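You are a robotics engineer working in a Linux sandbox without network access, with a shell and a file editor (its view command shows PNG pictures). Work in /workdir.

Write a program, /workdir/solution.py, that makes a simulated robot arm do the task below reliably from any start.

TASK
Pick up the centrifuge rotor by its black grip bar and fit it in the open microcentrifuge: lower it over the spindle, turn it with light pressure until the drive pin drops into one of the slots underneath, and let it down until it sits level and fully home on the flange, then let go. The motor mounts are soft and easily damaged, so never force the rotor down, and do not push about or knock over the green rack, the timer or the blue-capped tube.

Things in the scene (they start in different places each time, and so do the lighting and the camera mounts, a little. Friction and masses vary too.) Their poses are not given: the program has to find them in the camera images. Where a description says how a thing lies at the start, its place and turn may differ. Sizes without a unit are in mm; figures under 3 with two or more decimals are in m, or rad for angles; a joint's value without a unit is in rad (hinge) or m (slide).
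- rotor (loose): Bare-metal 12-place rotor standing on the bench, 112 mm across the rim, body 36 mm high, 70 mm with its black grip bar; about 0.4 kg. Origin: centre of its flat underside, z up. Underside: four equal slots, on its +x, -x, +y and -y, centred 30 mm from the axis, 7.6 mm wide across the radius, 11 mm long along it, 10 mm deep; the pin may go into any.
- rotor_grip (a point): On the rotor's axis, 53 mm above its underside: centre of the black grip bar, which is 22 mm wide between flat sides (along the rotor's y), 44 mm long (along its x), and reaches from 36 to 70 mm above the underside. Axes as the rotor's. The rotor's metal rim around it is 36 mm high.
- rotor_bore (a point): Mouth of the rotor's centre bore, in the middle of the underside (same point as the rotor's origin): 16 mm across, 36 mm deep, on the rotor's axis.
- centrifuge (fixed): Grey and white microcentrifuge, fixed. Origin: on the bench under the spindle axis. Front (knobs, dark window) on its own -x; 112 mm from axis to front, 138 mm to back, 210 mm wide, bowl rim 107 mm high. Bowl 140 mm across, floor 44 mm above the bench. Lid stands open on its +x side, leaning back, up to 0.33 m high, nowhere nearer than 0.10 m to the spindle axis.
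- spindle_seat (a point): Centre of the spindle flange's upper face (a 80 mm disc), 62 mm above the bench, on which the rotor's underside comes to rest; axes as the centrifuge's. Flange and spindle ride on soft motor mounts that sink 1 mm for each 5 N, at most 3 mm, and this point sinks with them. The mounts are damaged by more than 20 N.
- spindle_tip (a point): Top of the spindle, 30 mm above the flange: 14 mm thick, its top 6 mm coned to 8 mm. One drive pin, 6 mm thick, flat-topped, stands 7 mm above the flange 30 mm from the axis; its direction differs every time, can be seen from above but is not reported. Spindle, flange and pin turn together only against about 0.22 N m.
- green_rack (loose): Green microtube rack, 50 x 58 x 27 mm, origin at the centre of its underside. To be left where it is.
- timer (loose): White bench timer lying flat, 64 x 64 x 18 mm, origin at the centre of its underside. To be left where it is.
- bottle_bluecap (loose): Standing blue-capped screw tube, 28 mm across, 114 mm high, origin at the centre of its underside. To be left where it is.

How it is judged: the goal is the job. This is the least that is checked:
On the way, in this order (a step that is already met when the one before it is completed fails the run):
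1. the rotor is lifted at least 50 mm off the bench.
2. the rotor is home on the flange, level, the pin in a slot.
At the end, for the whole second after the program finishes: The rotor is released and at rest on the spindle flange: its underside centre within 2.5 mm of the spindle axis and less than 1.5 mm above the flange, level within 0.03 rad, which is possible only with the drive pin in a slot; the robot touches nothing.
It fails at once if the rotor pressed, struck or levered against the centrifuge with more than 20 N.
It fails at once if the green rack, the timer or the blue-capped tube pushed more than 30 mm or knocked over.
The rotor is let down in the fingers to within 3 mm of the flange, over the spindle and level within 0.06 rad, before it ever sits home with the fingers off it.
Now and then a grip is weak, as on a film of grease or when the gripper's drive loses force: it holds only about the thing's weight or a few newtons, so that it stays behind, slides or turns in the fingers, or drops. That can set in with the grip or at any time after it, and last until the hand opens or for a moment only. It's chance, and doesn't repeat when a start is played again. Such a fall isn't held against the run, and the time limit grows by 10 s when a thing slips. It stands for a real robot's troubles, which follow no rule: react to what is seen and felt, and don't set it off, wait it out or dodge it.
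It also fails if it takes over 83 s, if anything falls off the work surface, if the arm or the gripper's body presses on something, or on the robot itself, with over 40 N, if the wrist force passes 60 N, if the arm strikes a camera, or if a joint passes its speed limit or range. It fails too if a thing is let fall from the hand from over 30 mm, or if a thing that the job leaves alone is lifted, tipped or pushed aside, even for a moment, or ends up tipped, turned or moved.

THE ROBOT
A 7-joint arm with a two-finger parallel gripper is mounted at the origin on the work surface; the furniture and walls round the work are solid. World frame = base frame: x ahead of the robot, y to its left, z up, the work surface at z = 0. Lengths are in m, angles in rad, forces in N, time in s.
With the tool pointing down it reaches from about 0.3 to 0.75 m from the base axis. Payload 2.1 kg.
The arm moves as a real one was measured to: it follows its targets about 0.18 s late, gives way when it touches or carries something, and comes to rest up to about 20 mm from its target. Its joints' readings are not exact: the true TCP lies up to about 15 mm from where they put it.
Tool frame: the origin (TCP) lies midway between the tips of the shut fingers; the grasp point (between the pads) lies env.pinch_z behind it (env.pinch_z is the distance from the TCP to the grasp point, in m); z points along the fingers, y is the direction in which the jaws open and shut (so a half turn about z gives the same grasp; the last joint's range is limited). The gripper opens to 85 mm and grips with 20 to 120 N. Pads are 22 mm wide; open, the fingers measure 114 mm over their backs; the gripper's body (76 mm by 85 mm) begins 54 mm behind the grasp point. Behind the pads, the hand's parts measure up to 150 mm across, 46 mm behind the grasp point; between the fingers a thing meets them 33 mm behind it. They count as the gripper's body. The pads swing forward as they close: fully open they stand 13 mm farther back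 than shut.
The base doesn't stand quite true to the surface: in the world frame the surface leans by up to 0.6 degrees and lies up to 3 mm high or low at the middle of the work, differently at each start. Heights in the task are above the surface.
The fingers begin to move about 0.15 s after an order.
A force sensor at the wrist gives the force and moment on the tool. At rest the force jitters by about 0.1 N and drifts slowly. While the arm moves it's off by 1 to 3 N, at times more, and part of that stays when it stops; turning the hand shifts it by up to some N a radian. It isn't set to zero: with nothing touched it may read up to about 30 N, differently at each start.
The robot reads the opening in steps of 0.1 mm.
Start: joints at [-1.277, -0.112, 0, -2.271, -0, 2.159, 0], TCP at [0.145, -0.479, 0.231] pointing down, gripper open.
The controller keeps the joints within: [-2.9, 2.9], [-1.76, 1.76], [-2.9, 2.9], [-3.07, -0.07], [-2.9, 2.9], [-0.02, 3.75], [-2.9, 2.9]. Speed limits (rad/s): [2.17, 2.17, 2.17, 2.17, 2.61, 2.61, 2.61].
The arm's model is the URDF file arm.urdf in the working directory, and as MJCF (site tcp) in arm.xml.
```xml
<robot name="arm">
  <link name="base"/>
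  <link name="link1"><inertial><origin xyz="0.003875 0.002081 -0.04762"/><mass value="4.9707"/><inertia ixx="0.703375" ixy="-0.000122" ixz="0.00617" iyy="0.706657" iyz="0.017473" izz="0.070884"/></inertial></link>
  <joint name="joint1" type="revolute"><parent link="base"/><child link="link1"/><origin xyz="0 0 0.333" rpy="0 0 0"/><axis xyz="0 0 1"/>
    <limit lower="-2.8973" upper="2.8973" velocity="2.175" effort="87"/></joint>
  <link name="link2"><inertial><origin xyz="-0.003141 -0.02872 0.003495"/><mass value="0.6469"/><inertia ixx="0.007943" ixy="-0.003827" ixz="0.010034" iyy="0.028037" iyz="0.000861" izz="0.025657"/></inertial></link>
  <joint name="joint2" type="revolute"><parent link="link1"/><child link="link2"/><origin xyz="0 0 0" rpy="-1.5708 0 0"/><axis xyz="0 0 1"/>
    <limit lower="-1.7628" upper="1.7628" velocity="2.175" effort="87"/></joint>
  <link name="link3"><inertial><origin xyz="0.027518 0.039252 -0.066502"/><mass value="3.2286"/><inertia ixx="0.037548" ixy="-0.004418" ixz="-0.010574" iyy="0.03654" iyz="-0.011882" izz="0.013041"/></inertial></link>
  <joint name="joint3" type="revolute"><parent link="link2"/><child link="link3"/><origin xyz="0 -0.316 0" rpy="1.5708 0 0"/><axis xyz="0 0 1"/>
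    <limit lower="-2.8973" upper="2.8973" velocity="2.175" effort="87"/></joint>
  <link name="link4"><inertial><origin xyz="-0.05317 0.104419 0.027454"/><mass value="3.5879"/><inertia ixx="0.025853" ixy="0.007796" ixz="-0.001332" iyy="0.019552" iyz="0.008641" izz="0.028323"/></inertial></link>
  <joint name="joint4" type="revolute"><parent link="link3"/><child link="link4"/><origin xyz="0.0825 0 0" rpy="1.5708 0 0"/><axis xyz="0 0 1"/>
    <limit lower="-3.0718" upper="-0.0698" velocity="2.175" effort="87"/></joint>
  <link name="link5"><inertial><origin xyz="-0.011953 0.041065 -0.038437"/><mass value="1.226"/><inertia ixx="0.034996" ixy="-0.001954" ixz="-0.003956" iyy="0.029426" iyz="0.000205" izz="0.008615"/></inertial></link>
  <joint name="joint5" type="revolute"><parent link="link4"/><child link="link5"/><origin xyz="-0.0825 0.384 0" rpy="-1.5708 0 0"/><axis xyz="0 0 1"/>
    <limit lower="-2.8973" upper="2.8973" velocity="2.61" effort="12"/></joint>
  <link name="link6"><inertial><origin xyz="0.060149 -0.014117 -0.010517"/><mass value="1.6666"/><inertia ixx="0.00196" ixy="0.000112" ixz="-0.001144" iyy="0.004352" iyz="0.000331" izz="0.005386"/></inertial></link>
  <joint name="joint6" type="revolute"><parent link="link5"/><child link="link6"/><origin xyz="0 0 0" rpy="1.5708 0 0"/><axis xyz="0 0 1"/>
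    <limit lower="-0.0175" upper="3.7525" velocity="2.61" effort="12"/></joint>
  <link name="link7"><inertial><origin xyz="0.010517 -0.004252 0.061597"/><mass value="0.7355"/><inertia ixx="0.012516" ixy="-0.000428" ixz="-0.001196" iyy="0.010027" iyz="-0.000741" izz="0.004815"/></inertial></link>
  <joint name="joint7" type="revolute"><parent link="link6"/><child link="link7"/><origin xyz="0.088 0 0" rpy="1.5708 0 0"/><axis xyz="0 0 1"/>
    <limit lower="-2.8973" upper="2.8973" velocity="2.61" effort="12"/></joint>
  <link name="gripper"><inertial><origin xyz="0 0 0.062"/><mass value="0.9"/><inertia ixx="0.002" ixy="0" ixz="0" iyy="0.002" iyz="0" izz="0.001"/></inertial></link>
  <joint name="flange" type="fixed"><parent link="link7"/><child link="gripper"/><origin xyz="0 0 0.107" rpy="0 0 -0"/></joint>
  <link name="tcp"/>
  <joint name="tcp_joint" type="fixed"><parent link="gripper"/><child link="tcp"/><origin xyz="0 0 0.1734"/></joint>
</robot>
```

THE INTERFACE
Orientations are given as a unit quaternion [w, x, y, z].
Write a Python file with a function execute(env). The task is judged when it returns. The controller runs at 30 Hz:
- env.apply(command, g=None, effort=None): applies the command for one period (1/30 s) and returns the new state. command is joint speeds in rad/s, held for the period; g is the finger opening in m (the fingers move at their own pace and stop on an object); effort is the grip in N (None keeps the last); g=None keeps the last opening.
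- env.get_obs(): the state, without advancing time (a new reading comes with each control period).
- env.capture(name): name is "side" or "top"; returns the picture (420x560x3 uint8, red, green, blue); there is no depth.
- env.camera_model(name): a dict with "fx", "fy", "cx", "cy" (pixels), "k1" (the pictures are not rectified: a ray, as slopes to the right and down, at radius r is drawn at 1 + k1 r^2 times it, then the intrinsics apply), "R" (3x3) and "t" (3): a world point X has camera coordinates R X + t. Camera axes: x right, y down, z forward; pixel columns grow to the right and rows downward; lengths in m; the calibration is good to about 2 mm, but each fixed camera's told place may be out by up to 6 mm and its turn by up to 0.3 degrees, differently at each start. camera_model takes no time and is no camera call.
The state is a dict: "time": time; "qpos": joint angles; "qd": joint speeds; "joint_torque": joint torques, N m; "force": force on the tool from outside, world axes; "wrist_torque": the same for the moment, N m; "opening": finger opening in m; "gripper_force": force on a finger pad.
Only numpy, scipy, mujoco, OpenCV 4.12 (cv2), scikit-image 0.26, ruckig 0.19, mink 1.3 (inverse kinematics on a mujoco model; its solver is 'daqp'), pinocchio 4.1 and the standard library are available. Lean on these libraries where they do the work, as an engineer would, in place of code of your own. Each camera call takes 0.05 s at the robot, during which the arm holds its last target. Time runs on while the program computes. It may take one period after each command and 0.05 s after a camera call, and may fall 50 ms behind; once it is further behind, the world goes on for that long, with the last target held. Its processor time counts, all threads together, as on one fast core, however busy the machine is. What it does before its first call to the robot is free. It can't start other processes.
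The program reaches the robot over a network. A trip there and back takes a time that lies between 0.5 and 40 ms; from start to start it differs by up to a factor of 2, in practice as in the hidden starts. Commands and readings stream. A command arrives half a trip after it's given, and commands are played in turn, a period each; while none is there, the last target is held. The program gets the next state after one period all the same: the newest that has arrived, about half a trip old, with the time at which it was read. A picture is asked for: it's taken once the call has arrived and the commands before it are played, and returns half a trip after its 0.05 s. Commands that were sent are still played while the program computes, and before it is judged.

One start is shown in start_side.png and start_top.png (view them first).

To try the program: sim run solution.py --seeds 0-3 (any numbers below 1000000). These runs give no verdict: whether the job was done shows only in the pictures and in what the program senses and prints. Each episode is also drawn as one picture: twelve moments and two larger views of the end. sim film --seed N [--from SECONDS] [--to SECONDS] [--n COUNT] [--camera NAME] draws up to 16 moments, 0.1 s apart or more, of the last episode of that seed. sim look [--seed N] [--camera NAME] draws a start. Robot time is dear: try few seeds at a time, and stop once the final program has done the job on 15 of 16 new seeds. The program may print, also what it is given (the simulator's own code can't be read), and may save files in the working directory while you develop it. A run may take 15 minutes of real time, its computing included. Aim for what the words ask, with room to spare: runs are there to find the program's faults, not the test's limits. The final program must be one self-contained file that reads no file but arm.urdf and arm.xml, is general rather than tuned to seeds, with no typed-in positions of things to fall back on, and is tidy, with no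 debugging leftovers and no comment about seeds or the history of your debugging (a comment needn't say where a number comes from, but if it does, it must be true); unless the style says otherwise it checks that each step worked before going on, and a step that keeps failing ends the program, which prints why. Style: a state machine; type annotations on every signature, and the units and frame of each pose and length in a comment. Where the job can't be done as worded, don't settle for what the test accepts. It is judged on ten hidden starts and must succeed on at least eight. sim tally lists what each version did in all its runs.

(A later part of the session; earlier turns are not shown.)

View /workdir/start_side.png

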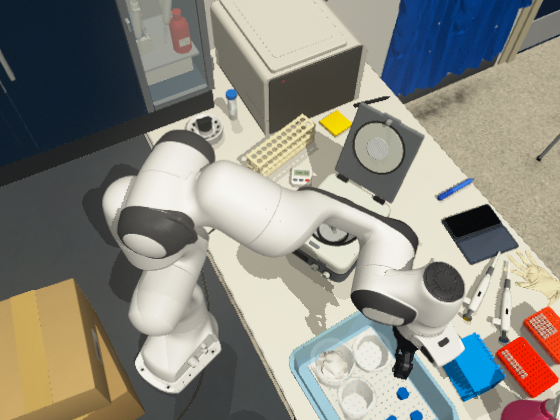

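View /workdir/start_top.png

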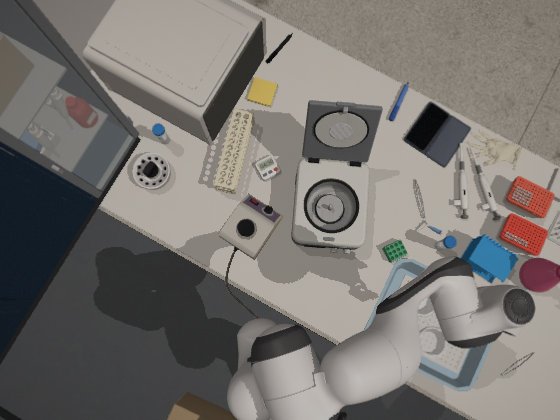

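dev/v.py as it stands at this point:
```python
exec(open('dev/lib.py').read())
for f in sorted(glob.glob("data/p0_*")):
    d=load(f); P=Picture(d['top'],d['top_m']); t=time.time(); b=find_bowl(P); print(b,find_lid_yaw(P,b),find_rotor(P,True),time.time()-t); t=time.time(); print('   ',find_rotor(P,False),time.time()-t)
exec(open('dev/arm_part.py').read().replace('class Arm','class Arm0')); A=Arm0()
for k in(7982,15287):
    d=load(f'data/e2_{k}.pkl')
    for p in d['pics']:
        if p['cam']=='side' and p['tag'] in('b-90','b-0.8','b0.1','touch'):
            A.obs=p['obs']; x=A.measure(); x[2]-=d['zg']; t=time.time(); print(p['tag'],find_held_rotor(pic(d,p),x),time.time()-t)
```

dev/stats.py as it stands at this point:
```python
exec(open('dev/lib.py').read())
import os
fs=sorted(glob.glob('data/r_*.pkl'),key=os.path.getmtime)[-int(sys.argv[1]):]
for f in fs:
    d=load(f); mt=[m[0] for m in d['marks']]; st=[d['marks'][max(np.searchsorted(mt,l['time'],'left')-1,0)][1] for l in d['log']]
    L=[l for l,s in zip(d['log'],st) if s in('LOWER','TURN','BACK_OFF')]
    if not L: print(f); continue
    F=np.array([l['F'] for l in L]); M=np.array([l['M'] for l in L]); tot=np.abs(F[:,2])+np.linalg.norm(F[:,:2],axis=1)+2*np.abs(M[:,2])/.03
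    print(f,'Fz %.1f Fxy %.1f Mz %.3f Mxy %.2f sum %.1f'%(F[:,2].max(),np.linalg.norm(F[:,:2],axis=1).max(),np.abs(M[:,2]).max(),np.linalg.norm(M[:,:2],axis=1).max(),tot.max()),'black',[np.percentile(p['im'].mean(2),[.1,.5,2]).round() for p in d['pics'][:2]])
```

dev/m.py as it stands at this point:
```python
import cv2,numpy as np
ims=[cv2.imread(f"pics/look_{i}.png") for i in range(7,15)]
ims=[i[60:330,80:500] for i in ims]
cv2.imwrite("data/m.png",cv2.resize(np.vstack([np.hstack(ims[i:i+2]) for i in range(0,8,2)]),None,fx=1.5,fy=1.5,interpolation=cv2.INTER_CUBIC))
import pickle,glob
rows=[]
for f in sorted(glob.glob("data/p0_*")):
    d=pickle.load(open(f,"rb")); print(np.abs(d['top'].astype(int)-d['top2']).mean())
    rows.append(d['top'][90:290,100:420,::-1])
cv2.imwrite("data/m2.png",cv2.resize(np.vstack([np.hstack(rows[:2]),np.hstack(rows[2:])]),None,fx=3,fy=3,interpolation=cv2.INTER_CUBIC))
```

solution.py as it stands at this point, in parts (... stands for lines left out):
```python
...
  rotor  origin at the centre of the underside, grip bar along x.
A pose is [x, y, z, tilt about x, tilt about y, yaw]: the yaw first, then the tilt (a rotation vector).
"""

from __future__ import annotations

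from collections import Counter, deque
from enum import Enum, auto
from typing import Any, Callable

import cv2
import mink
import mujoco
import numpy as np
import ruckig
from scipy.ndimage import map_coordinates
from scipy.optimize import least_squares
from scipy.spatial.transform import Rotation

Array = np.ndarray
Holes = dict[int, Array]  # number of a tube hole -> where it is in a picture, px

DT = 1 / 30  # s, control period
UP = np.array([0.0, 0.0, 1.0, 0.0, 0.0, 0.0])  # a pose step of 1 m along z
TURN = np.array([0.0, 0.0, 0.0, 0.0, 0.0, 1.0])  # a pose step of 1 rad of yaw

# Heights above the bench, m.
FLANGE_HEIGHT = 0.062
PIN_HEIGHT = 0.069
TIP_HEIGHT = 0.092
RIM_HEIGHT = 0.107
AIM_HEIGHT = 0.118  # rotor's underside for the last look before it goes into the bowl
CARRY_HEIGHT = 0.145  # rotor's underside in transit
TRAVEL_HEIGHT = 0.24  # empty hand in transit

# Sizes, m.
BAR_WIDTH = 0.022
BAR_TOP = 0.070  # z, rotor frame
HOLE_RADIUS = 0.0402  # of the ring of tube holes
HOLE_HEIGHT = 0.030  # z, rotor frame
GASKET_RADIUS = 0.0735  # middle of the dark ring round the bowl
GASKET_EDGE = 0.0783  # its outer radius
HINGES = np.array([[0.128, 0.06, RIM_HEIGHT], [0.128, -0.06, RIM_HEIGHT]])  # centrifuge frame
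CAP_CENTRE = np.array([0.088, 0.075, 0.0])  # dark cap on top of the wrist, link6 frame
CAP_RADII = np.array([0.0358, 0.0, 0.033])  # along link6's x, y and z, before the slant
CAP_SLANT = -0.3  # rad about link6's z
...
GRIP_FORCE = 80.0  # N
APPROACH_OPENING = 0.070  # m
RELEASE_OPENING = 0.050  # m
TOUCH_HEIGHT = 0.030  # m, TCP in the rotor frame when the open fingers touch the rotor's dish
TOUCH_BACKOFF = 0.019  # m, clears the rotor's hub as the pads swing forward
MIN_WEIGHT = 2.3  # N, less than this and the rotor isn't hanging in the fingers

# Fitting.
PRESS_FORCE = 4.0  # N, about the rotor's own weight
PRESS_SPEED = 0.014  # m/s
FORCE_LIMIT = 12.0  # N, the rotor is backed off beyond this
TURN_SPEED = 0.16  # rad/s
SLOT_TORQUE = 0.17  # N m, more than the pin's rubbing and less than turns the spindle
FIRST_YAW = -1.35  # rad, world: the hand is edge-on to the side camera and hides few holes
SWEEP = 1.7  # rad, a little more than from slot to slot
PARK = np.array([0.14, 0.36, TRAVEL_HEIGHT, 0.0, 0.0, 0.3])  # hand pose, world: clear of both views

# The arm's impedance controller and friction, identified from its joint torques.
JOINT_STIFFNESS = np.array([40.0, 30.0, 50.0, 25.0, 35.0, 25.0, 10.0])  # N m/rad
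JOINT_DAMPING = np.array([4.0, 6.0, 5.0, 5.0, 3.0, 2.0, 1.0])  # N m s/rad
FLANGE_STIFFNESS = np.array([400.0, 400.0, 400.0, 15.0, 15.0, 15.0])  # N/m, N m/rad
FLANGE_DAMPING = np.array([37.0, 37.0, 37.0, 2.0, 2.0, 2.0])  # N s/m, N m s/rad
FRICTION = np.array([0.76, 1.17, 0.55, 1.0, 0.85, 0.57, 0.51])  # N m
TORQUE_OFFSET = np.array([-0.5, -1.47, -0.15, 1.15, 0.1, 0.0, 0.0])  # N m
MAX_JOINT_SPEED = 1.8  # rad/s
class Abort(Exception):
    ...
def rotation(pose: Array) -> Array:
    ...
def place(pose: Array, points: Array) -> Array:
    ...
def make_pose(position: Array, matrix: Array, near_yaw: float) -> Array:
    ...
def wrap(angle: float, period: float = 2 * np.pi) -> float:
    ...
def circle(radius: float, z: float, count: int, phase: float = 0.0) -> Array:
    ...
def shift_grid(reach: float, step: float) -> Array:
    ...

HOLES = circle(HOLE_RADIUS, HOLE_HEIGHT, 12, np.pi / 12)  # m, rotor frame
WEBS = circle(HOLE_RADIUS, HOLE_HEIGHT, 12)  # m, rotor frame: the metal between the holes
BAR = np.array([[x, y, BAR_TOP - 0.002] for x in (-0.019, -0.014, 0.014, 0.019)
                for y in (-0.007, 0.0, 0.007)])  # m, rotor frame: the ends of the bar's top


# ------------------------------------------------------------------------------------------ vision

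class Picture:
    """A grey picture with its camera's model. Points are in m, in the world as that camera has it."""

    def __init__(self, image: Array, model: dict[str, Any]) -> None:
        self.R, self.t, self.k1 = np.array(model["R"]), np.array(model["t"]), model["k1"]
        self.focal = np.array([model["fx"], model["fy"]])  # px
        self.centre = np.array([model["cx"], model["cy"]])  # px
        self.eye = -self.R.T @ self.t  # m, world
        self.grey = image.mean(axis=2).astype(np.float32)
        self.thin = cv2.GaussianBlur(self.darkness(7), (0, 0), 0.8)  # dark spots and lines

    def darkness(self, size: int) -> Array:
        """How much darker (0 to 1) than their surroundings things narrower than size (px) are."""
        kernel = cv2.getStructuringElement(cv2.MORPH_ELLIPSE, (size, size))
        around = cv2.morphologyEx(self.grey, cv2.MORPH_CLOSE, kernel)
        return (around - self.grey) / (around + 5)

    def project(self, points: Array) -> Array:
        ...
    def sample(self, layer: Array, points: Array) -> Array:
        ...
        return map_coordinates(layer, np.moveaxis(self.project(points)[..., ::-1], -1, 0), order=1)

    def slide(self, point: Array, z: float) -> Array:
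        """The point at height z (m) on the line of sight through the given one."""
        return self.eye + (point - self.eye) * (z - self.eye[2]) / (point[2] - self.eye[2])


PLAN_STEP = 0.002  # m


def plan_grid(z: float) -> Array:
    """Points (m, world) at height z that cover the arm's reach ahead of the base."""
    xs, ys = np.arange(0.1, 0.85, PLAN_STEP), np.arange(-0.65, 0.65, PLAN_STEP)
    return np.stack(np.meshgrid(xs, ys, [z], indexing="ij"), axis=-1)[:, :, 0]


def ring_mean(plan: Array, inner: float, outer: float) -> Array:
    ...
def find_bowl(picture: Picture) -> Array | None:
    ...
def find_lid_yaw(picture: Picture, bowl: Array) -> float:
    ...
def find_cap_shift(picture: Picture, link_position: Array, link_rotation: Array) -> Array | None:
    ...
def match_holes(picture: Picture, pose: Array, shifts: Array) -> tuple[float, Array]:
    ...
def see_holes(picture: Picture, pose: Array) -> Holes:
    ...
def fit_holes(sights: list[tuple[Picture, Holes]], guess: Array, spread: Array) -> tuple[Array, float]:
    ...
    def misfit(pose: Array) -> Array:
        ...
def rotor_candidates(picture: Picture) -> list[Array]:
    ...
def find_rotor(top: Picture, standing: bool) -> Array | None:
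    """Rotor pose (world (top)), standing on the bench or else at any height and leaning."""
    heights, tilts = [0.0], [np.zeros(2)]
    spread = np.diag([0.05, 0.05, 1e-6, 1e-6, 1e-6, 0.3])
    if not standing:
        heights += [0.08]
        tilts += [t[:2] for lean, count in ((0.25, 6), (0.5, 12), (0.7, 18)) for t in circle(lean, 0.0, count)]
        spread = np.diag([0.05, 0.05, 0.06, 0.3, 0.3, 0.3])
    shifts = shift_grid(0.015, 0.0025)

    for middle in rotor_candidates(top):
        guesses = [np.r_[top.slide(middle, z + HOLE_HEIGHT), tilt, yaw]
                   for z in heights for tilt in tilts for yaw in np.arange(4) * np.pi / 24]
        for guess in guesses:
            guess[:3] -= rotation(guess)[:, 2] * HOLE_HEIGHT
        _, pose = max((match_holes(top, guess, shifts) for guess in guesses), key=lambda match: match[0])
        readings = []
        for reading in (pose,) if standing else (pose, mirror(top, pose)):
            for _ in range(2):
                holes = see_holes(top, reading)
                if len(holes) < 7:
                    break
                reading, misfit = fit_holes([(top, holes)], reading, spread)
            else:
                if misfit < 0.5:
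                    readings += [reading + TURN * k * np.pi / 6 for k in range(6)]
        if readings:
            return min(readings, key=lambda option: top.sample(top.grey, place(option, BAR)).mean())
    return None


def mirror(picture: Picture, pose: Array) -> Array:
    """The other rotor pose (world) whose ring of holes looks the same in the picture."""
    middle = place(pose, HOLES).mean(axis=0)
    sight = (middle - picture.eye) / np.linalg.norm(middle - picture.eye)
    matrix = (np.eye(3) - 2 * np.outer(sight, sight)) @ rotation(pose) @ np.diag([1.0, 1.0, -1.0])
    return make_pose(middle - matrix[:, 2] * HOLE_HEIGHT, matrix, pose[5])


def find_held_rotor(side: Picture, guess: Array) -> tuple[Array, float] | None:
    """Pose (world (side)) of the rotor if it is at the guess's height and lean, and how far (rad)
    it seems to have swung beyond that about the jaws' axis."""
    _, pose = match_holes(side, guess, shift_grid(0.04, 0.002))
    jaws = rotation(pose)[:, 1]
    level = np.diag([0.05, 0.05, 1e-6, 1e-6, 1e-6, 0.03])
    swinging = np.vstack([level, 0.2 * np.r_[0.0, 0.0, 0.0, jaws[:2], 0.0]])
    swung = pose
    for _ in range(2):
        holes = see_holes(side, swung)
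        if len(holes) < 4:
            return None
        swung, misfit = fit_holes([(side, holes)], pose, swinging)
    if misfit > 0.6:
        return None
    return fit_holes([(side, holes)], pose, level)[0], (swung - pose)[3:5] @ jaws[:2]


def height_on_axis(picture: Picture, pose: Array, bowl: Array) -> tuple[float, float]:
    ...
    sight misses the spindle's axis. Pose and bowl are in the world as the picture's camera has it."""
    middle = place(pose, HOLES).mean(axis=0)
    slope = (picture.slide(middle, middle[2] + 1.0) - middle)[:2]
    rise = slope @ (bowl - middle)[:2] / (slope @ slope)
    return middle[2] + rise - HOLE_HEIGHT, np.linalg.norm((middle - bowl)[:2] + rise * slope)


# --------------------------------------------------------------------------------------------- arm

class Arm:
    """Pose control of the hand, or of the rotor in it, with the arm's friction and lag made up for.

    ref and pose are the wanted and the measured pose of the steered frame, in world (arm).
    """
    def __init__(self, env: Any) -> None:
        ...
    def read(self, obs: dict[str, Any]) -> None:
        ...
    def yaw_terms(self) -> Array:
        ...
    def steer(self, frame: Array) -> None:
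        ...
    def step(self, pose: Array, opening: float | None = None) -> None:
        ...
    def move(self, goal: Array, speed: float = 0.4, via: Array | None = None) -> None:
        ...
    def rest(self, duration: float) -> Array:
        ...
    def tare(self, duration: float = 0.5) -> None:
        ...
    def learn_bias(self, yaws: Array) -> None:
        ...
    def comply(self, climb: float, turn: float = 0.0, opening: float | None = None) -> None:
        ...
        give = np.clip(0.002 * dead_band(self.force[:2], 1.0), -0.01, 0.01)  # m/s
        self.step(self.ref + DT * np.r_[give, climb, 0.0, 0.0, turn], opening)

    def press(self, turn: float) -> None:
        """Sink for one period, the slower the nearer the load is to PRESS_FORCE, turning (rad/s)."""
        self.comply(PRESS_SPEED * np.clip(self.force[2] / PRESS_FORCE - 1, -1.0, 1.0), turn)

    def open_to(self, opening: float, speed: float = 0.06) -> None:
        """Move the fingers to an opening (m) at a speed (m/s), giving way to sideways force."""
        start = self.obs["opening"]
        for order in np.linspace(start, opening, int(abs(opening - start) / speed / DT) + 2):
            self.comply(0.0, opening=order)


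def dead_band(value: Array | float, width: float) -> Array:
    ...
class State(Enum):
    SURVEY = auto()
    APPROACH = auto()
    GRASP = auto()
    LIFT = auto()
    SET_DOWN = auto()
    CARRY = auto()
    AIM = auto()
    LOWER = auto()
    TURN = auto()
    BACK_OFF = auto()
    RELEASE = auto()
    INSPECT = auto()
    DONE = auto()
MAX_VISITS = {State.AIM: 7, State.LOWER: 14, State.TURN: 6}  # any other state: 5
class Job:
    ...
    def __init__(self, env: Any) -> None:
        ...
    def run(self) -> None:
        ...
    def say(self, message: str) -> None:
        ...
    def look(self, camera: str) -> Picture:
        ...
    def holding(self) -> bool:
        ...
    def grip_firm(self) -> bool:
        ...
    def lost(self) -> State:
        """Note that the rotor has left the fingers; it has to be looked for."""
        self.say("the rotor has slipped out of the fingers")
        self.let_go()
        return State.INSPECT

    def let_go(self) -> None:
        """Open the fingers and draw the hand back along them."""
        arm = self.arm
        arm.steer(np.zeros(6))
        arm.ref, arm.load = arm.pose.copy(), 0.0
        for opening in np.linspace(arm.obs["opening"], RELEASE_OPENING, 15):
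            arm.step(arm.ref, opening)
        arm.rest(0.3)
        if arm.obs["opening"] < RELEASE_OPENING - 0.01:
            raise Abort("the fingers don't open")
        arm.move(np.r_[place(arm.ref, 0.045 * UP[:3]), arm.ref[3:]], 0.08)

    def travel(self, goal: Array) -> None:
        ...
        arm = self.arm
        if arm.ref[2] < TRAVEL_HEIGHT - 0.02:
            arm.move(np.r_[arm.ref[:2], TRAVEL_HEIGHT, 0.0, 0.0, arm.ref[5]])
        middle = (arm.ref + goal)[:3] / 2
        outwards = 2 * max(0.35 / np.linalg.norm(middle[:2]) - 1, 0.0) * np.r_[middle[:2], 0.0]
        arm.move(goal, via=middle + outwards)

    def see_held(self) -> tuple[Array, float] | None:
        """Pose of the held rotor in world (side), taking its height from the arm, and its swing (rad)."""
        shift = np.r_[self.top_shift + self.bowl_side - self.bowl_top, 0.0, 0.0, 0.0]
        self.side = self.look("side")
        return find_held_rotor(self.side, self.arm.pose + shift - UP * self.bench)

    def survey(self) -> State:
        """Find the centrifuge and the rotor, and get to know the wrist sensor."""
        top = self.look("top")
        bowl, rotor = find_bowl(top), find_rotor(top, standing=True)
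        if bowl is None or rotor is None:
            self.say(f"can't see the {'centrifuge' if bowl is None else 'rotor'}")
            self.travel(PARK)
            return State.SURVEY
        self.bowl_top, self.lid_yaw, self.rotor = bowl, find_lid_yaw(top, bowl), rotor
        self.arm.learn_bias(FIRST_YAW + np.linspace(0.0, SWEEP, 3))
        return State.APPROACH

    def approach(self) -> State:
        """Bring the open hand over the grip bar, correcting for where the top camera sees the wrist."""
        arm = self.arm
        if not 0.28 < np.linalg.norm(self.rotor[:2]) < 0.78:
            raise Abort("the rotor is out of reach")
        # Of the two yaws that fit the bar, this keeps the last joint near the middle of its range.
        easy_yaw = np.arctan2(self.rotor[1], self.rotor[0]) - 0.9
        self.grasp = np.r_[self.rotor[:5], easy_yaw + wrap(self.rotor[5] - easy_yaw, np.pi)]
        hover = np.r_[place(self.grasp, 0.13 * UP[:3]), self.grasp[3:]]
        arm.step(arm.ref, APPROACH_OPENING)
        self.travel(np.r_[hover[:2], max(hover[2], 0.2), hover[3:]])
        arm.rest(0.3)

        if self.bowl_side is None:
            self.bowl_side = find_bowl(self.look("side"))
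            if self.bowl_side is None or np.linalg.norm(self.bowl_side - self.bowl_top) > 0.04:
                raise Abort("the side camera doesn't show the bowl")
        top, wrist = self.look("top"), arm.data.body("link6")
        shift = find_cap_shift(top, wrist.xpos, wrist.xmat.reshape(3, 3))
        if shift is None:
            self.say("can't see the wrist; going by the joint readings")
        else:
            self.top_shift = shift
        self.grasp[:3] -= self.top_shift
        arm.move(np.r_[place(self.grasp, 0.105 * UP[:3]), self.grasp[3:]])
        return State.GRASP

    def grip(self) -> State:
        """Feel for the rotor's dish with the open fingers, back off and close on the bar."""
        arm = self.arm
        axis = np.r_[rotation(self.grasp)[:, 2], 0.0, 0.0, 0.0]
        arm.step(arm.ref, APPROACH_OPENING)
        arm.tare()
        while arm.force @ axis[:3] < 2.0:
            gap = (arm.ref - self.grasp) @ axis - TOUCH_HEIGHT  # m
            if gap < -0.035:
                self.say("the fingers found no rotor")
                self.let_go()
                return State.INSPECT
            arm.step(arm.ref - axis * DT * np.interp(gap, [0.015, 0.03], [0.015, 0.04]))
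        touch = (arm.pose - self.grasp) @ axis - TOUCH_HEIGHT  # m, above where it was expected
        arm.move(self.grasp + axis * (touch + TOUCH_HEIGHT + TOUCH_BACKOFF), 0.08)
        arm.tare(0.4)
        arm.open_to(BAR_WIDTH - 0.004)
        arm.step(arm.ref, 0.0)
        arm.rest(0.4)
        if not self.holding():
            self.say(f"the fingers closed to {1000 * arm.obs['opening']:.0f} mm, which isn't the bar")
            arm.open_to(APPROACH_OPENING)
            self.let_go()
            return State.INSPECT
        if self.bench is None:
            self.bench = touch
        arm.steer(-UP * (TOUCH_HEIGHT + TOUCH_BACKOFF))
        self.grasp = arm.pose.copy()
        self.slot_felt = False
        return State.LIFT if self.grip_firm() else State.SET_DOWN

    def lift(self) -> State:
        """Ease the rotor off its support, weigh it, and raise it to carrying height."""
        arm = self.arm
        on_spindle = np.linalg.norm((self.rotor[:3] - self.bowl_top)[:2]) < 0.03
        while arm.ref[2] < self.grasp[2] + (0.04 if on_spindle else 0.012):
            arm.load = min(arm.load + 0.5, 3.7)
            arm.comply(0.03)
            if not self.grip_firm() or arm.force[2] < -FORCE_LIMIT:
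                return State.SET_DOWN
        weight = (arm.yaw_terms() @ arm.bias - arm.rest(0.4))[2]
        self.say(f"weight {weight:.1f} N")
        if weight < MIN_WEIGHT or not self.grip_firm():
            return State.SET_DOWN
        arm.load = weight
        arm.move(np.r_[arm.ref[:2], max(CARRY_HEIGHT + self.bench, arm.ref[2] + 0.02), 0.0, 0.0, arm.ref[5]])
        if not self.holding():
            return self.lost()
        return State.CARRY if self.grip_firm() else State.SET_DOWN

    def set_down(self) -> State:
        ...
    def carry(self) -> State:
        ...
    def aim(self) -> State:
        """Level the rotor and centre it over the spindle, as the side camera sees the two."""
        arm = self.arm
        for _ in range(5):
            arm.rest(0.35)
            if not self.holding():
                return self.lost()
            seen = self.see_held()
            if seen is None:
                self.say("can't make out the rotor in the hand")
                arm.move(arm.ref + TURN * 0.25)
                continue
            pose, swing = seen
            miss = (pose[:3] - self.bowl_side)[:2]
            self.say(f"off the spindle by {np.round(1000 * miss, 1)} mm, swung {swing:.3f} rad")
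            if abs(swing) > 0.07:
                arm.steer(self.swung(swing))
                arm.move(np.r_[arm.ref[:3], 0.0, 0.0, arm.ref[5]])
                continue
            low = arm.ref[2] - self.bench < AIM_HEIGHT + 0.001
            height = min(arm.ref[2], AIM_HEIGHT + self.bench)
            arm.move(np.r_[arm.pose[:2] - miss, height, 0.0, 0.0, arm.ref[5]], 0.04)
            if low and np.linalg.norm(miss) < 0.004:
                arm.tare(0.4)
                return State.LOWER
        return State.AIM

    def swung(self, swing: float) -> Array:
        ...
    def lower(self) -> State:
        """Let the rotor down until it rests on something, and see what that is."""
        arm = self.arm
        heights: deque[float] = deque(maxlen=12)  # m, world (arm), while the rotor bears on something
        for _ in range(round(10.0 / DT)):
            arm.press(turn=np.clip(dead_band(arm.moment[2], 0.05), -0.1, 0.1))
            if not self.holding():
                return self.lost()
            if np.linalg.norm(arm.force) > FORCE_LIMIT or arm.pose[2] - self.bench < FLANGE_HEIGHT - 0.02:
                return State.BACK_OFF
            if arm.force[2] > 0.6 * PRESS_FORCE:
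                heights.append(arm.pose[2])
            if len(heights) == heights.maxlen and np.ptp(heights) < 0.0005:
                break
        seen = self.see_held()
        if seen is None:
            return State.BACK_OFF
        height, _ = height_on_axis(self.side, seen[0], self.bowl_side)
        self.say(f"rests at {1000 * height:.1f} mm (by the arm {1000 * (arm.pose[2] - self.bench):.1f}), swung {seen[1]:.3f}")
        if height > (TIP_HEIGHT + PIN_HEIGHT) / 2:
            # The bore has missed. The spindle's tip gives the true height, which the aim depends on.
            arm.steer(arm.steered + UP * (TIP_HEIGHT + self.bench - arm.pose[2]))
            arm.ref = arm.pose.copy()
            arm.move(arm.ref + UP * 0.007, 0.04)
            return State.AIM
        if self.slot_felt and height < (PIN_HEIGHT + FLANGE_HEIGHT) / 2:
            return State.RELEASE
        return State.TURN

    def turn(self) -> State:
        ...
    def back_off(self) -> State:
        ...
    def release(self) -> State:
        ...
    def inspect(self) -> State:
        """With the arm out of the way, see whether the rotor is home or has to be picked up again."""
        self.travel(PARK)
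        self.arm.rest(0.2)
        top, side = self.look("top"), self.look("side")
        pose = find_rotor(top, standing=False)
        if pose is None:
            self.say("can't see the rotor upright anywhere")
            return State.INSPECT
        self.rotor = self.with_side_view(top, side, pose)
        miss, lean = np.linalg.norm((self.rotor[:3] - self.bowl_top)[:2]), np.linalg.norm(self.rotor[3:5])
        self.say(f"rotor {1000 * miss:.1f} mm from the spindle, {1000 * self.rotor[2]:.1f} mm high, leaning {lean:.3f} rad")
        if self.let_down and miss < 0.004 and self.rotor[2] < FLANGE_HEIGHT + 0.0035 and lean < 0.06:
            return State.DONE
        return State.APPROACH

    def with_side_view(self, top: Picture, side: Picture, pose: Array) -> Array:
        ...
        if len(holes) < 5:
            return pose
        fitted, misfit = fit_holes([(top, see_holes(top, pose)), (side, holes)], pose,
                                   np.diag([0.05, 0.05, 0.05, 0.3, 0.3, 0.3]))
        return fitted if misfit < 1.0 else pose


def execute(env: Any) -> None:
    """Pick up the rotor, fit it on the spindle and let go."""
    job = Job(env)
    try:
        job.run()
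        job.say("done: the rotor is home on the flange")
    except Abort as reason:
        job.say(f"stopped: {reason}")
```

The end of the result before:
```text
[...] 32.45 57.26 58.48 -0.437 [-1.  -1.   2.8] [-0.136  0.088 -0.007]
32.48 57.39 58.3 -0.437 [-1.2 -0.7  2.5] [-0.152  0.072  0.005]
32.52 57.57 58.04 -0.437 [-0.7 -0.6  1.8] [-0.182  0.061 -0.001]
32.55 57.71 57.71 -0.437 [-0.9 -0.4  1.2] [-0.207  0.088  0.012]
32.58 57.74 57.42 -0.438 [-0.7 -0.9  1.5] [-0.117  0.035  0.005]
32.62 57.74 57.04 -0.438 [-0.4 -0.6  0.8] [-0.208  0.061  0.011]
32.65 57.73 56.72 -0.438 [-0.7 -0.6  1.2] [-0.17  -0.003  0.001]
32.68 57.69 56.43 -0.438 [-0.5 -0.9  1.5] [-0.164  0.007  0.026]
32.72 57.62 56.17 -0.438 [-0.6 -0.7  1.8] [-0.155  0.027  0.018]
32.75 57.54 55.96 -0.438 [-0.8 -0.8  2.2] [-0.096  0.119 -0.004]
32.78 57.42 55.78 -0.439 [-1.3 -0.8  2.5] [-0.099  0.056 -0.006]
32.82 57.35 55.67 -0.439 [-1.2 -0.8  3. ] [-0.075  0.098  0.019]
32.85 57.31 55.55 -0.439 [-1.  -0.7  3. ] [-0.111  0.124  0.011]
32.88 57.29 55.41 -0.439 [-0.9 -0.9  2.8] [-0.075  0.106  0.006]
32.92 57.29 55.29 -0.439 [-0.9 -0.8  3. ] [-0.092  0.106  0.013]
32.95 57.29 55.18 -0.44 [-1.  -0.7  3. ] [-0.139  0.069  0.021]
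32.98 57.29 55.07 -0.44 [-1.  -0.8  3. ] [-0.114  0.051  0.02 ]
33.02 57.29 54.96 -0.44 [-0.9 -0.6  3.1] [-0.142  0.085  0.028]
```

```bash
cd /workdir; python3 - <<'E'
s=open('solution.py').read()
def rep(a,b):
    global s
    assert s.count(a)==1,(s.count(a),a); s=s.replace(a,b)
rep("from enum import Enum, auto\n","from dataclasses import dataclass\nfrom enum import Enum, auto\n")
rep("DT = 1 / 30  # s, control period\n","DT = 1 / 30  # s, control period\nLAST_INSPECTION = 76.0  # s, later than this the time left is too short to step back and look\n")
rep("AIM_HEIGHT = 0.118 ","AIM_HEIGHT = 0.120 ")
rep("SLOT_TORQUE = 0.17 ","MAX_SWING = 0.05  # rad, a rotor swung further than this in the fingers is levelled\nSLOT_TORQUE = 0.13 ")
rep("""        self.grey = image.mean(axis=2).astype(np.float32)
""","""        grey = image.mean(axis=2).astype(np.float32)
        blackest = cv2.blur(cv2.erode(grey, np.ones((61, 61), np.uint8)), (15, 15))
        self.grey = np.maximum(grey - 0.8 * np.minimum(blackest, 60.0), 0.0)  # without the veil of glare
""")
a=s.index("def find_held_rotor"); b=s.index("# --------------------------------------------------------------------------------------------- arm")
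s=s[:a]+'''def add_side_view(top: Picture, side: Picture, pose: Array) -> Array:
    """A rotor pose (world (top)) made surer by the side picture, if that shows the rotor.

    The side camera's model must already have been shifted to world (top).
    """
    middle = place(pose, HOLES).mean(axis=0)
    along = np.array([[top.slide(middle, middle[2] + rise) - middle] for rise in np.arange(-0.03, 0.03, 0.002)])
    shifts = (along + shift_grid(0.004, 0.002)[:, 0]).reshape(-1, 1, 3)
    holes = see_holes(side, match_holes(side, pose, shifts)[1])
    if len(holes) < 5:
        return pose
    fitted, misfit = fit_holes([(top, see_holes(top, pose)), (side, holes)], pose, ANY_POSE)
    return fitted if misfit < 1.0 else pose


@dataclass
class Sighting:
    """The held rotor and the bowl as one camera sees them; it can't tell height from distance."""

    miss: Array  # m, world x and y: from the spindle to the rotor, if that is as high as was guessed
    height: float  # m, of its underside above the bench, if instead it is on the spindle's axis
    swing: float  # rad, by which it has turned about the jaws' axis, compared with the guess


def sight_held_rotor(side: Picture, guess: Array, bowl: Array) -> Sighting | None:
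    """Look for the rotor near a guessed pose over the bowl (m); both are in world (side)."""
    _, pose = match_holes(side, guess, shift_grid(0.04, 0.002))
    jaws = rotation(pose)[:2, 1]
    swinging = np.vstack([LEVEL_POSE, 0.2 * np.r_[0.0, 0.0, 0.0, jaws, 0.0]])
    swung = pose
    for _ in range(2):
        holes = see_holes(side, swung)
        if len(holes) < 4:
            return None
        swung, misfit = fit_holes([(side, holes)], pose, swinging)
    if misfit > 0.6:
        return None
    level, _ = fit_holes([(side, holes)], pose, LEVEL_POSE)
    middle = place(level, HOLES).mean(axis=0)
    slope = (side.slide(middle, middle[2] + 1.0) - middle)[:2]
    rise = slope @ (bowl - middle)[:2] / (slope @ slope)
    return Sighting((level[:3] - bowl)[:2], level[2] + rise, (swung - pose)[3:5] @ jaws)


'''+s[b:]
rep('''# ------------------------------------------------------------------------------------------ vision
''','''# ------------------------------------------------------------------------------------------ vision

PLAN_STEP = 0.002  # m, of the plan views in which things are searched for
# How far a fit may move a pose: each row is a pose step of one standard deviation.
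ANY_POSE = np.diag([0.05, 0.05, 0.06, 0.3, 0.3, 0.2])
LEVEL_POSE = ANY_POSE[[0, 1, 5]]

''')
rep('''PLAN_STEP = 0.002  # m


def plan_grid''','def plan_grid')
rep('''    heights, tilts = [0.0], [np.zeros(2)]
    spread = np.diag([0.05, 0.05, 1e-6, 1e-6, 1e-6, 0.3])
''','''    heights, tilts = [0.0], [np.zeros(2)]
''')
rep("        spread = np.diag([0.05, 0.05, 0.06, 0.3, 0.3, 0.3])\n    shifts =","    spread = LEVEL_POSE if standing else ANY_POSE\n    shifts =")
a=s.index("    def see_held"); b=s.index("    def survey")
s=s[:a]+'''    def see_held(self) -> Sighting | None:
        """Look at the held rotor with the side camera, taking its height from the arm."""
        side = self.look("side")
        shift = self.top_shift + self.bowl_side - self.bowl_top - UP[:3] * self.bench  # m, world (arm) to (side)
        return sight_held_rotor(side, self.arm.pose + np.r_[shift, 0.0, 0.0, 0.0], self.bowl_side)

    def on_spindle(self) -> bool:
        """Whether the rotor was last seen with the spindle in its bore."""
        return np.linalg.norm((self.rotor[:3] - self.bowl_top)[:2]) < 0.005 and self.rotor[2] < TIP_HEIGHT - 0.01

'''+s[b:]
rep("""        hover = np.r_[place(self.grasp, 0.13""","""        if self.on_spindle():
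            self.grasp[3:5] = 0.0  # a leaning hand would lever the bore against the spindle
        hover = np.r_[place(self.grasp, 0.13""")
a=s.index("        arm.tare()\n        while arm.force @"); b=s.index("        arm.step(arm.ref, 0.0)")
s=s[:a]+'''        arm.tare()
        speed, pushes = 0.0, 0  # m/s; periods in a row with something pushing back
        while pushes < 3:
            gap = (arm.ref - self.grasp) @ axis - TOUCH_HEIGHT  # m
            if gap < -0.035:
                self.say("the fingers found no rotor")
                self.let_go()
                return State.INSPECT
            speed = min(speed + 0.1 * DT, np.interp(gap, [0.015, 0.03], [0.015, 0.04]))
            arm.step(arm.ref - axis * DT * speed)
            pushes = pushes + 1 if arm.force @ axis[:3] > 1.7 else 0
        arm.move(self.grasp + axis * ((arm.pose - self.grasp) @ axis + TOUCH_BACKOFF), 0.08)
        arm.tare(0.4)
        arm.open_to(0.04, 0.08)
        arm.open_to(BAR_WIDTH - 0.003, 0.012 if self.on_spindle() else 0.04)
'''+s[b:]
rep("""        if self.bench is None:
            self.bench = touch
        arm.steer(-UP * (TOUCH_HEIGHT + TOUCH_BACKOFF))
        self.grasp = arm.pose.copy()
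        self.slot_felt = False
""","""        arm.steer(-UP * (TOUCH_HEIGHT + TOUCH_BACKOFF))
        self.grasp = arm.pose.copy()
        if self.bench is None:
            self.bench = self.grasp[2]
        self.slot_felt = False
""")
rep("""            arm.open_to(APPROACH_OPENING)
            self.let_go()""","""            self.let_go()""")
rep("        for opening in np.linspace(arm.obs[\"opening\"], RELEASE_OPENING, 15):","        for opening in np.linspace(arm.obs[\"opening\"], max(RELEASE_OPENING, arm.obs[\"opening\"] + 0.01), 15):")
rep("""        on_spindle = np.linalg.norm((self.rotor[:3] - self.bowl_top)[:2]) < 0.03
        while arm.ref[2] < self.grasp[2] + (0.04 if on_spindle else 0.012):""","""        in_bowl = np.linalg.norm((self.rotor[:3] - self.bowl_top)[:2]) < 0.04
        while arm.ref[2] < self.grasp[2] + (0.04 if in_bowl else 0.012):""")
rep("speed: float = 0.06) -> None:","speed: float) -> None:")
a=s.index("        for _ in range(5):\n            arm.rest(0.35)"); b=s.index("    def swung")
s=s[:a]+'''        for attempt in range(1, 6):
            arm.rest(0.35)
            if not self.holding():
                return self.lost()
            seen = self.see_held()
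            if seen is None:
                self.say("can't make out the rotor in the hand")
                arm.move(np.r_[arm.ref[:5], FIRST_YAW + 0.2 * attempt])
            elif abs(seen.swing) > MAX_SWING:
                self.say(f"the rotor has swung {seen.swing:.2f} rad in the fingers")
                arm.steer(self.swung(seen.swing))
                arm.move(np.r_[arm.ref[:3], 0.0, 0.0, arm.ref[5]])
            else:
                self.say(f"off the spindle by {np.round(1000 * seen.miss, 1)} mm")
                low = arm.ref[2] < self.bench + AIM_HEIGHT + 0.001
                z = min(arm.ref[2], self.bench + AIM_HEIGHT)
                arm.move(np.r_[arm.pose[:2] - seen.miss, z, 0.0, 0.0, arm.ref[5]], 0.04)
                if low and np.linalg.norm(seen.miss) < 0.004:
                    arm.tare(0.4)
                    return State.LOWER
        return State.AIM

'''+s[b:]
a=s.index("        height, _ = height_on_axis"); b=s.index("    def turn(")
s=s[:a]+'''        self.say(f"the rotor rests {1000 * seen.height:.1f} mm above the bench")
        if seen.height > (TIP_HEIGHT + PIN_HEIGHT) / 2:
            # The bore has missed. The spindle's tip gives the true height, which the aim depends on.
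            arm.steer(arm.steered + UP * (self.bench + TIP_HEIGHT - arm.pose[2]))
            arm.move(arm.pose + UP * 0.007, 0.04)
            return State.AIM
        if seen.height < FLANGE_HEIGHT + (0.0045 if self.slot_felt else 0.003):
            return State.RELEASE
        return State.TURN

'''+s[b:]
rep("""        self.let_go()
        return State.INSPECT

    def inspect""","""        self.let_go()
        return State.INSPECT if self.arm.obs["time"] < LAST_INSPECTION else State.DONE

    def inspect""")
a=s.index("        self.rotor = self.with_side_view"); b=s.index("def execute")
s=s[:a]+'''        side.shift(self.bowl_top - self.bowl_side)
        self.rotor = add_side_view(top, side, pose)
        miss, lean = np.linalg.norm((self.rotor[:3] - self.bowl_top)[:2]), np.linalg.norm(self.rotor[3:5])
        self.say(f"the rotor is {1000 * miss:.1f} mm from the spindle, {1000 * self.rotor[2]:.1f} mm above "
                 f"the bench and leans {lean:.3f} rad")
        if self.let_down and self.on_spindle() and self.rotor[2] < FLANGE_HEIGHT + 0.002 and lean < 0.06:
            return State.DONE
        if self.rotor[2] < 0.025 and lean < 0.08:
            standing = find_rotor(top, standing=True)
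            self.rotor = self.rotor if standing is None else standing
        self.let_down = False
        return State.APPROACH


'''+s[b:]
rep('''    def darkness(self''','''    def shift(self, offset: Array) -> None:
        """Add an offset (m) to the world coordinates of everything in the picture."""
        self.t, self.eye = self.t - self.R @ offset, self.eye + offset

    def darkness(self''')
open('solution.py','w').write(s)
E
cat > dev/reg.py <<'E'
exec(open('dev/lib.py').read())
import solution as S,os
for f in sorted(glob.glob('data/r_*.pkl'),key=os.path.getmtime)[-int(sys.argv[1]):]:
    d=load(f); T=np.array([l['time'] for l in d['log']]); out=[]
    top=pic(d,d['pics'][0]); bt=find_bowl(top); r=find_rotor(top,True); bs=find_bowl(pic(d,[p for p in d['pics'] if p['cam']=='side'][0]))
    n=[]; sh=S.see_holes
    def cnt(*a): h=sh(*a); n.append(len(h)); return h
    S.see_holes=cnt
    for i,p in enumerate(d['pics']):
        if p['tag'] in('AIM','LOWER'):
            x=d['log'][np.searchsorted(T,p['obs']['time'])-1]['pose'].copy(); x[2]-=d['bench']; x[:2]=bs[:2]; s=sight_held_rotor(pic(d,p),x,bs)
            out.append('None' if s is None else f"{n[-1]}h/{s.swing:+.2f}"+(f"/{s.height*1e3:.1f}" if p['tag']=='LOWER' else ''))
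        if p['tag']=='INSPECT' and p['cam']=='top':
            t=pic(d,p); sd=pic(d,d['pics'][i+1]); sd.shift(bt-bs); a=find_rotor(t,False)
            if a is None: out.append('NOTFOUND'); continue
            b=add_side_view(t,sd,a); out.append(f"| top z {a[2]*1e3:.1f} both {np.round((b[:3]-bt)*1e3,1)} {np.linalg.norm(b[3:5]):.3f}")
    S.see_holes=sh
    print(f[5:],*out)
E
python3 dev/reg.py 12; mkdir -p looks; for s in $(seq 100 139); do f=$(sim look --seed $s --camera top | cut -d' ' -f2); mv $f looks/$s.png; done
python3 - <<'E'
exec(open('dev/lib.py').read())
m=load(7982)['top_m']; o=[]
for f in sorted(glob.glob('looks/*.png')):
    im=cv2.imread(f)[...,::-1].copy(); P=Picture(im,m); r=find_rotor(P,True); b=find_bowl(P)
    if r is None or b is None: print(f,'FAIL',r,b); continue
    hsv=cv2.cvtColor(im,cv2.COLOR_RGB2HSV); mask=((abs(hsv[...,0].astype(int)-105)<8)&(hsv[...,1]>140)&(hsv[...,2]>70)).astype(np.float32)
    g=plan_grid(.114); pl=cv2.GaussianBlur(P.sample(mask,g),(0,0),4); pl[np.linalg.norm(g[...,:2]-r[:2],axis=-1)>.3]=0; t=g.reshape(-1,3)[pl.argmax()]-r[:3]
    print(f,r[[0,1,5]].round(3),b[:2].round(3),round(find_lid_yaw(P,b),2),'tube',round(np.linalg.norm(t[:2]),3),round(wrap(np.arctan2(t[1],t[0])-r[5],np.pi),2))
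    u=P.project(r[:3]+[0,0,.03]); c=crop(im,u,24,5)
    for px in P.project(place(r,BAR)): cv2.circle(c,tuple(((px-u.astype(int)-.5)*5+119.5).astype(int)),1,(0,0,255),-1)
    o.append(c)
o+=[o[0]*0]*(40-len(o)); cv2.imwrite('data/m.png',np.vstack([np.hstack(o[i:i+8]) for i in range(0,40,8)]))
E
```

View /workdir/data/m.png

```text
r_15287.pkl 9h/+0.03 8h/+0.01 8h/+0.00/62.2 9h/+0.02/62.6 | top z 66.3 both [ 0.2 -0.5 59.9] 0.033
r_14699.pkl 8h/-0.03 9h/-0.03 9h/-0.04/69.1 6h/-0.03/61.6 | top z 67.7 both [ 0.8  0.9 60.8] 0.020
r_7982.pkl 8h/+0.03 8h/+0.02 8h/+0.03/67.2 7h/+0.02/63.1 | top z 69.3 both [ 0.8  0.6 60.8] 0.009
r_5436.pkl 8h/-0.00 8h/-0.00 8h/-0.00/65.9 8h/-0.00/60.4 | top z 64.9 both [-0.6 -0.6 60.6] 0.013
r_13891.pkl 8h/-0.01 8h/-0.00 7h/-0.02/61.1 8h/+0.00/61.7 | top z 60.0 both [ 1.1 -0.3 60.2] 0.020
r_39185.pkl 8h/+0.01 8h/+0.02 9h/+0.01/68.7 9h/-0.11/60.4 | top z 73.0 both [ 0.6  0.8 61.1] 0.018
r_14464.pkl 8h/+0.02 8h/+0.02 8h/+0.01/68.5 8h/+0.01/62.4 | top z 71.2 both [ 0.6 -0.4 60.1] 0.006
r_36227.pkl | top z 17.6 both [  5.9 538.3  17.6] 0.006 8h/+0.01 9h/+0.02 7h/+0.01 8h/+0.02 7h/+0.02 7h/+0.02 7h/+0.02/107.4 7h/+0.02 7h/+0.02 7h/+0.01/62.6 7h/+0.01/60.7 | top z 66.2 both [-0.4  0.5 60.6] 0.015
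r_7326.pkl 8h/+0.02 9h/-0.00 8h/+0.02/70.5 8h/+0.01/63.3 | top z 66.3 both [-0.1 -0.6 60.2] 0.043
r_26538.pkl 8h/+0.04 8h/+0.03 8h/+0.03/68.6 7h/+0.07/62.6 | top z 65.8 both [ 0.1  1.  60.8] 0.013
r_17750.pkl 8h/+0.01 8h/+0.00 8h/+0.01/69.3 7h/+0.03/62.8 | top z 69.6 both [ 1.   0.5 60.8] 0.008
r_21354.pkl 7h/+0.01 8h/+0.03 8h/+0.01/69.8 7h/+0.01/62.9 | top z 61.2 both [ 1.3  0.  61.1] 0.022
looks/100.png [0.466 0.269 2.028] [ 0.471 -0.167] -0.23 tube 0.989 -0.84
looks/101.png [0.559 0.265 2.333] [ 0.517 -0.147] -0.02 tube 0.097 -1.51
looks/102.png [0.47  0.255 0.103] [ 0.451 -0.184] -0.05 tube 0.213 0.21
looks/103.png [0.414 0.326 0.746] [ 0.455 -0.219] 0.16 tube 0.186 -0.5
looks/104.png [0.51  0.359 2.136] [ 0.639 -0.203] -0.2 tube 0.121 0.78
looks/105.png [0.466 0.299 0.46 ] [ 0.668 -0.165] -0.02 tube 0.194 -0.44
looks/106.png [0.575 0.348 0.687] [ 0.618 -0.161] 0.01 tube 0.098 -0.52
looks/107.png [0.467 0.338 1.247] [ 0.485 -0.258] 0.22 tube 0.151 -1.3
looks/108.png [0.491 0.309 1.48 ] [ 0.568 -0.183] -0.17 tube 0.13 -1.39
looks/109.png [0.416 0.224 2.28 ] [ 0.541 -0.243] -0.2 tube 0.28 1.3
looks/110.png [0.468 0.321 2.34 ] [ 0.524 -0.215] -0.02 tube 0.186 0.83
looks/111.png [0.446 0.311 2.722] [ 0.513 -0.177] 0.07 tube 0.158 0.66
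looks/112.png [0.411 0.26  0.419] [ 0.525 -0.21 ] -0.23 tube 0.213 -0.01
looks/113.png [0.478 0.349 2.199] [ 0.636 -0.178] 0.07 tube 0.178 0.8
looks/114.png [0.454 0.251 1.32 ] [ 0.673 -0.174] 0.13 tube 0.215 -0.87
looks/115.png [0.397 0.27  0.976] [ 0.607 -0.22 ] 0.25 tube 0.252 -0.65
looks/116.png [0.505 0.366 0.225] [ 0.498 -0.204] 0.19 tube 0.161 -0.16
looks/117.png [0.586 0.31  2.527] [ 0.53  -0.184] -0.11 tube 0.108 -1.05
looks/118.png [0.574 0.284 1.603] [ 0.618 -0.155] -0.17 tube 0.107 -0.46
looks/119.png [0.516 0.29  1.358] [ 0.593 -0.131] -0.23 tube 0.124 -0.61
looks/120.png [0.497 0.325 2.154] [ 0.687 -0.176] 0.04 tube 0.116 1.09
looks/121.png [0.496 0.348 0.574] [ 0.456 -0.244] 0.07 tube 0.133 -0.45
looks/122.png [0.547 0.405 0.98 ] [ 0.528 -0.228] -0.08 tube 0.102 -1.45
looks/123.png [0.562 0.33  1.887] [ 0.473 -0.216] -0.2 tube 0.102 -1.44
looks/124.png [0.512 0.277 2.403] [ 0.557 -0.216] 0.13 tube 0.123 1.26
looks/125.png [0.542 0.296 0.446] [ 0.663 -0.17 ] -0.26 tube 0.121 -0.21
looks/126.png [0.562 0.328 2.257] [ 0.595 -0.179] 0.25 tube 0.108 1.47
looks/127.png [ 0.473  0.334 -0.066] [ 0.461 -0.189] 0.31 tube 0.209 0.07
looks/128.png [0.416 0.257 0.568] [ 0.464 -0.152] -0.08 tube 0.256 -0.09
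looks/129.png [0.392 0.28  1.89 ] [ 0.581 -0.198] 0.13 tube 0.291 1.5
looks/130.png [0.428 0.275 1.231] [ 0.467 -0.263] 0.01 tube 0.256 -0.96
looks/131.png [0.524 0.369 0.883] [ 0.599 -0.164] -0.32 tube 0.161 -1.26
looks/132.png [0.495 0.394 0.795] [ 0.624 -0.181] 0.25 tube 0.166 -1.26
looks/133.png [0.526 0.333 3.019] [ 0.536 -0.157] 0.04 tube 0.107 0.27
looks/134.png [0.449 0.293 2.511] [ 0.623 -0.219] 0.1 tube 0.143 0.82
looks/135.png [0.516 0.352 1.01 ] [ 0.52  -0.237] 0.28 tube 0.168 -1.31
looks/136.png [0.497 0.331 2.727] [ 0.498 -0.22 ] -0.05 tube 0.187 0.38
looks/137.png [0.47  0.348 2.721] [ 0.677 -0.201] 0.04 tube 0.165 0.36
looks/138.png [0.403 0.288 1.32 ] [ 0.47  -0.228] 0.22 tube 0.986 -0.06
looks/139.png [0.418 0.308 1.368] [ 0.449 -0.25 ] -0.35 tube 0.192 -1.22
```

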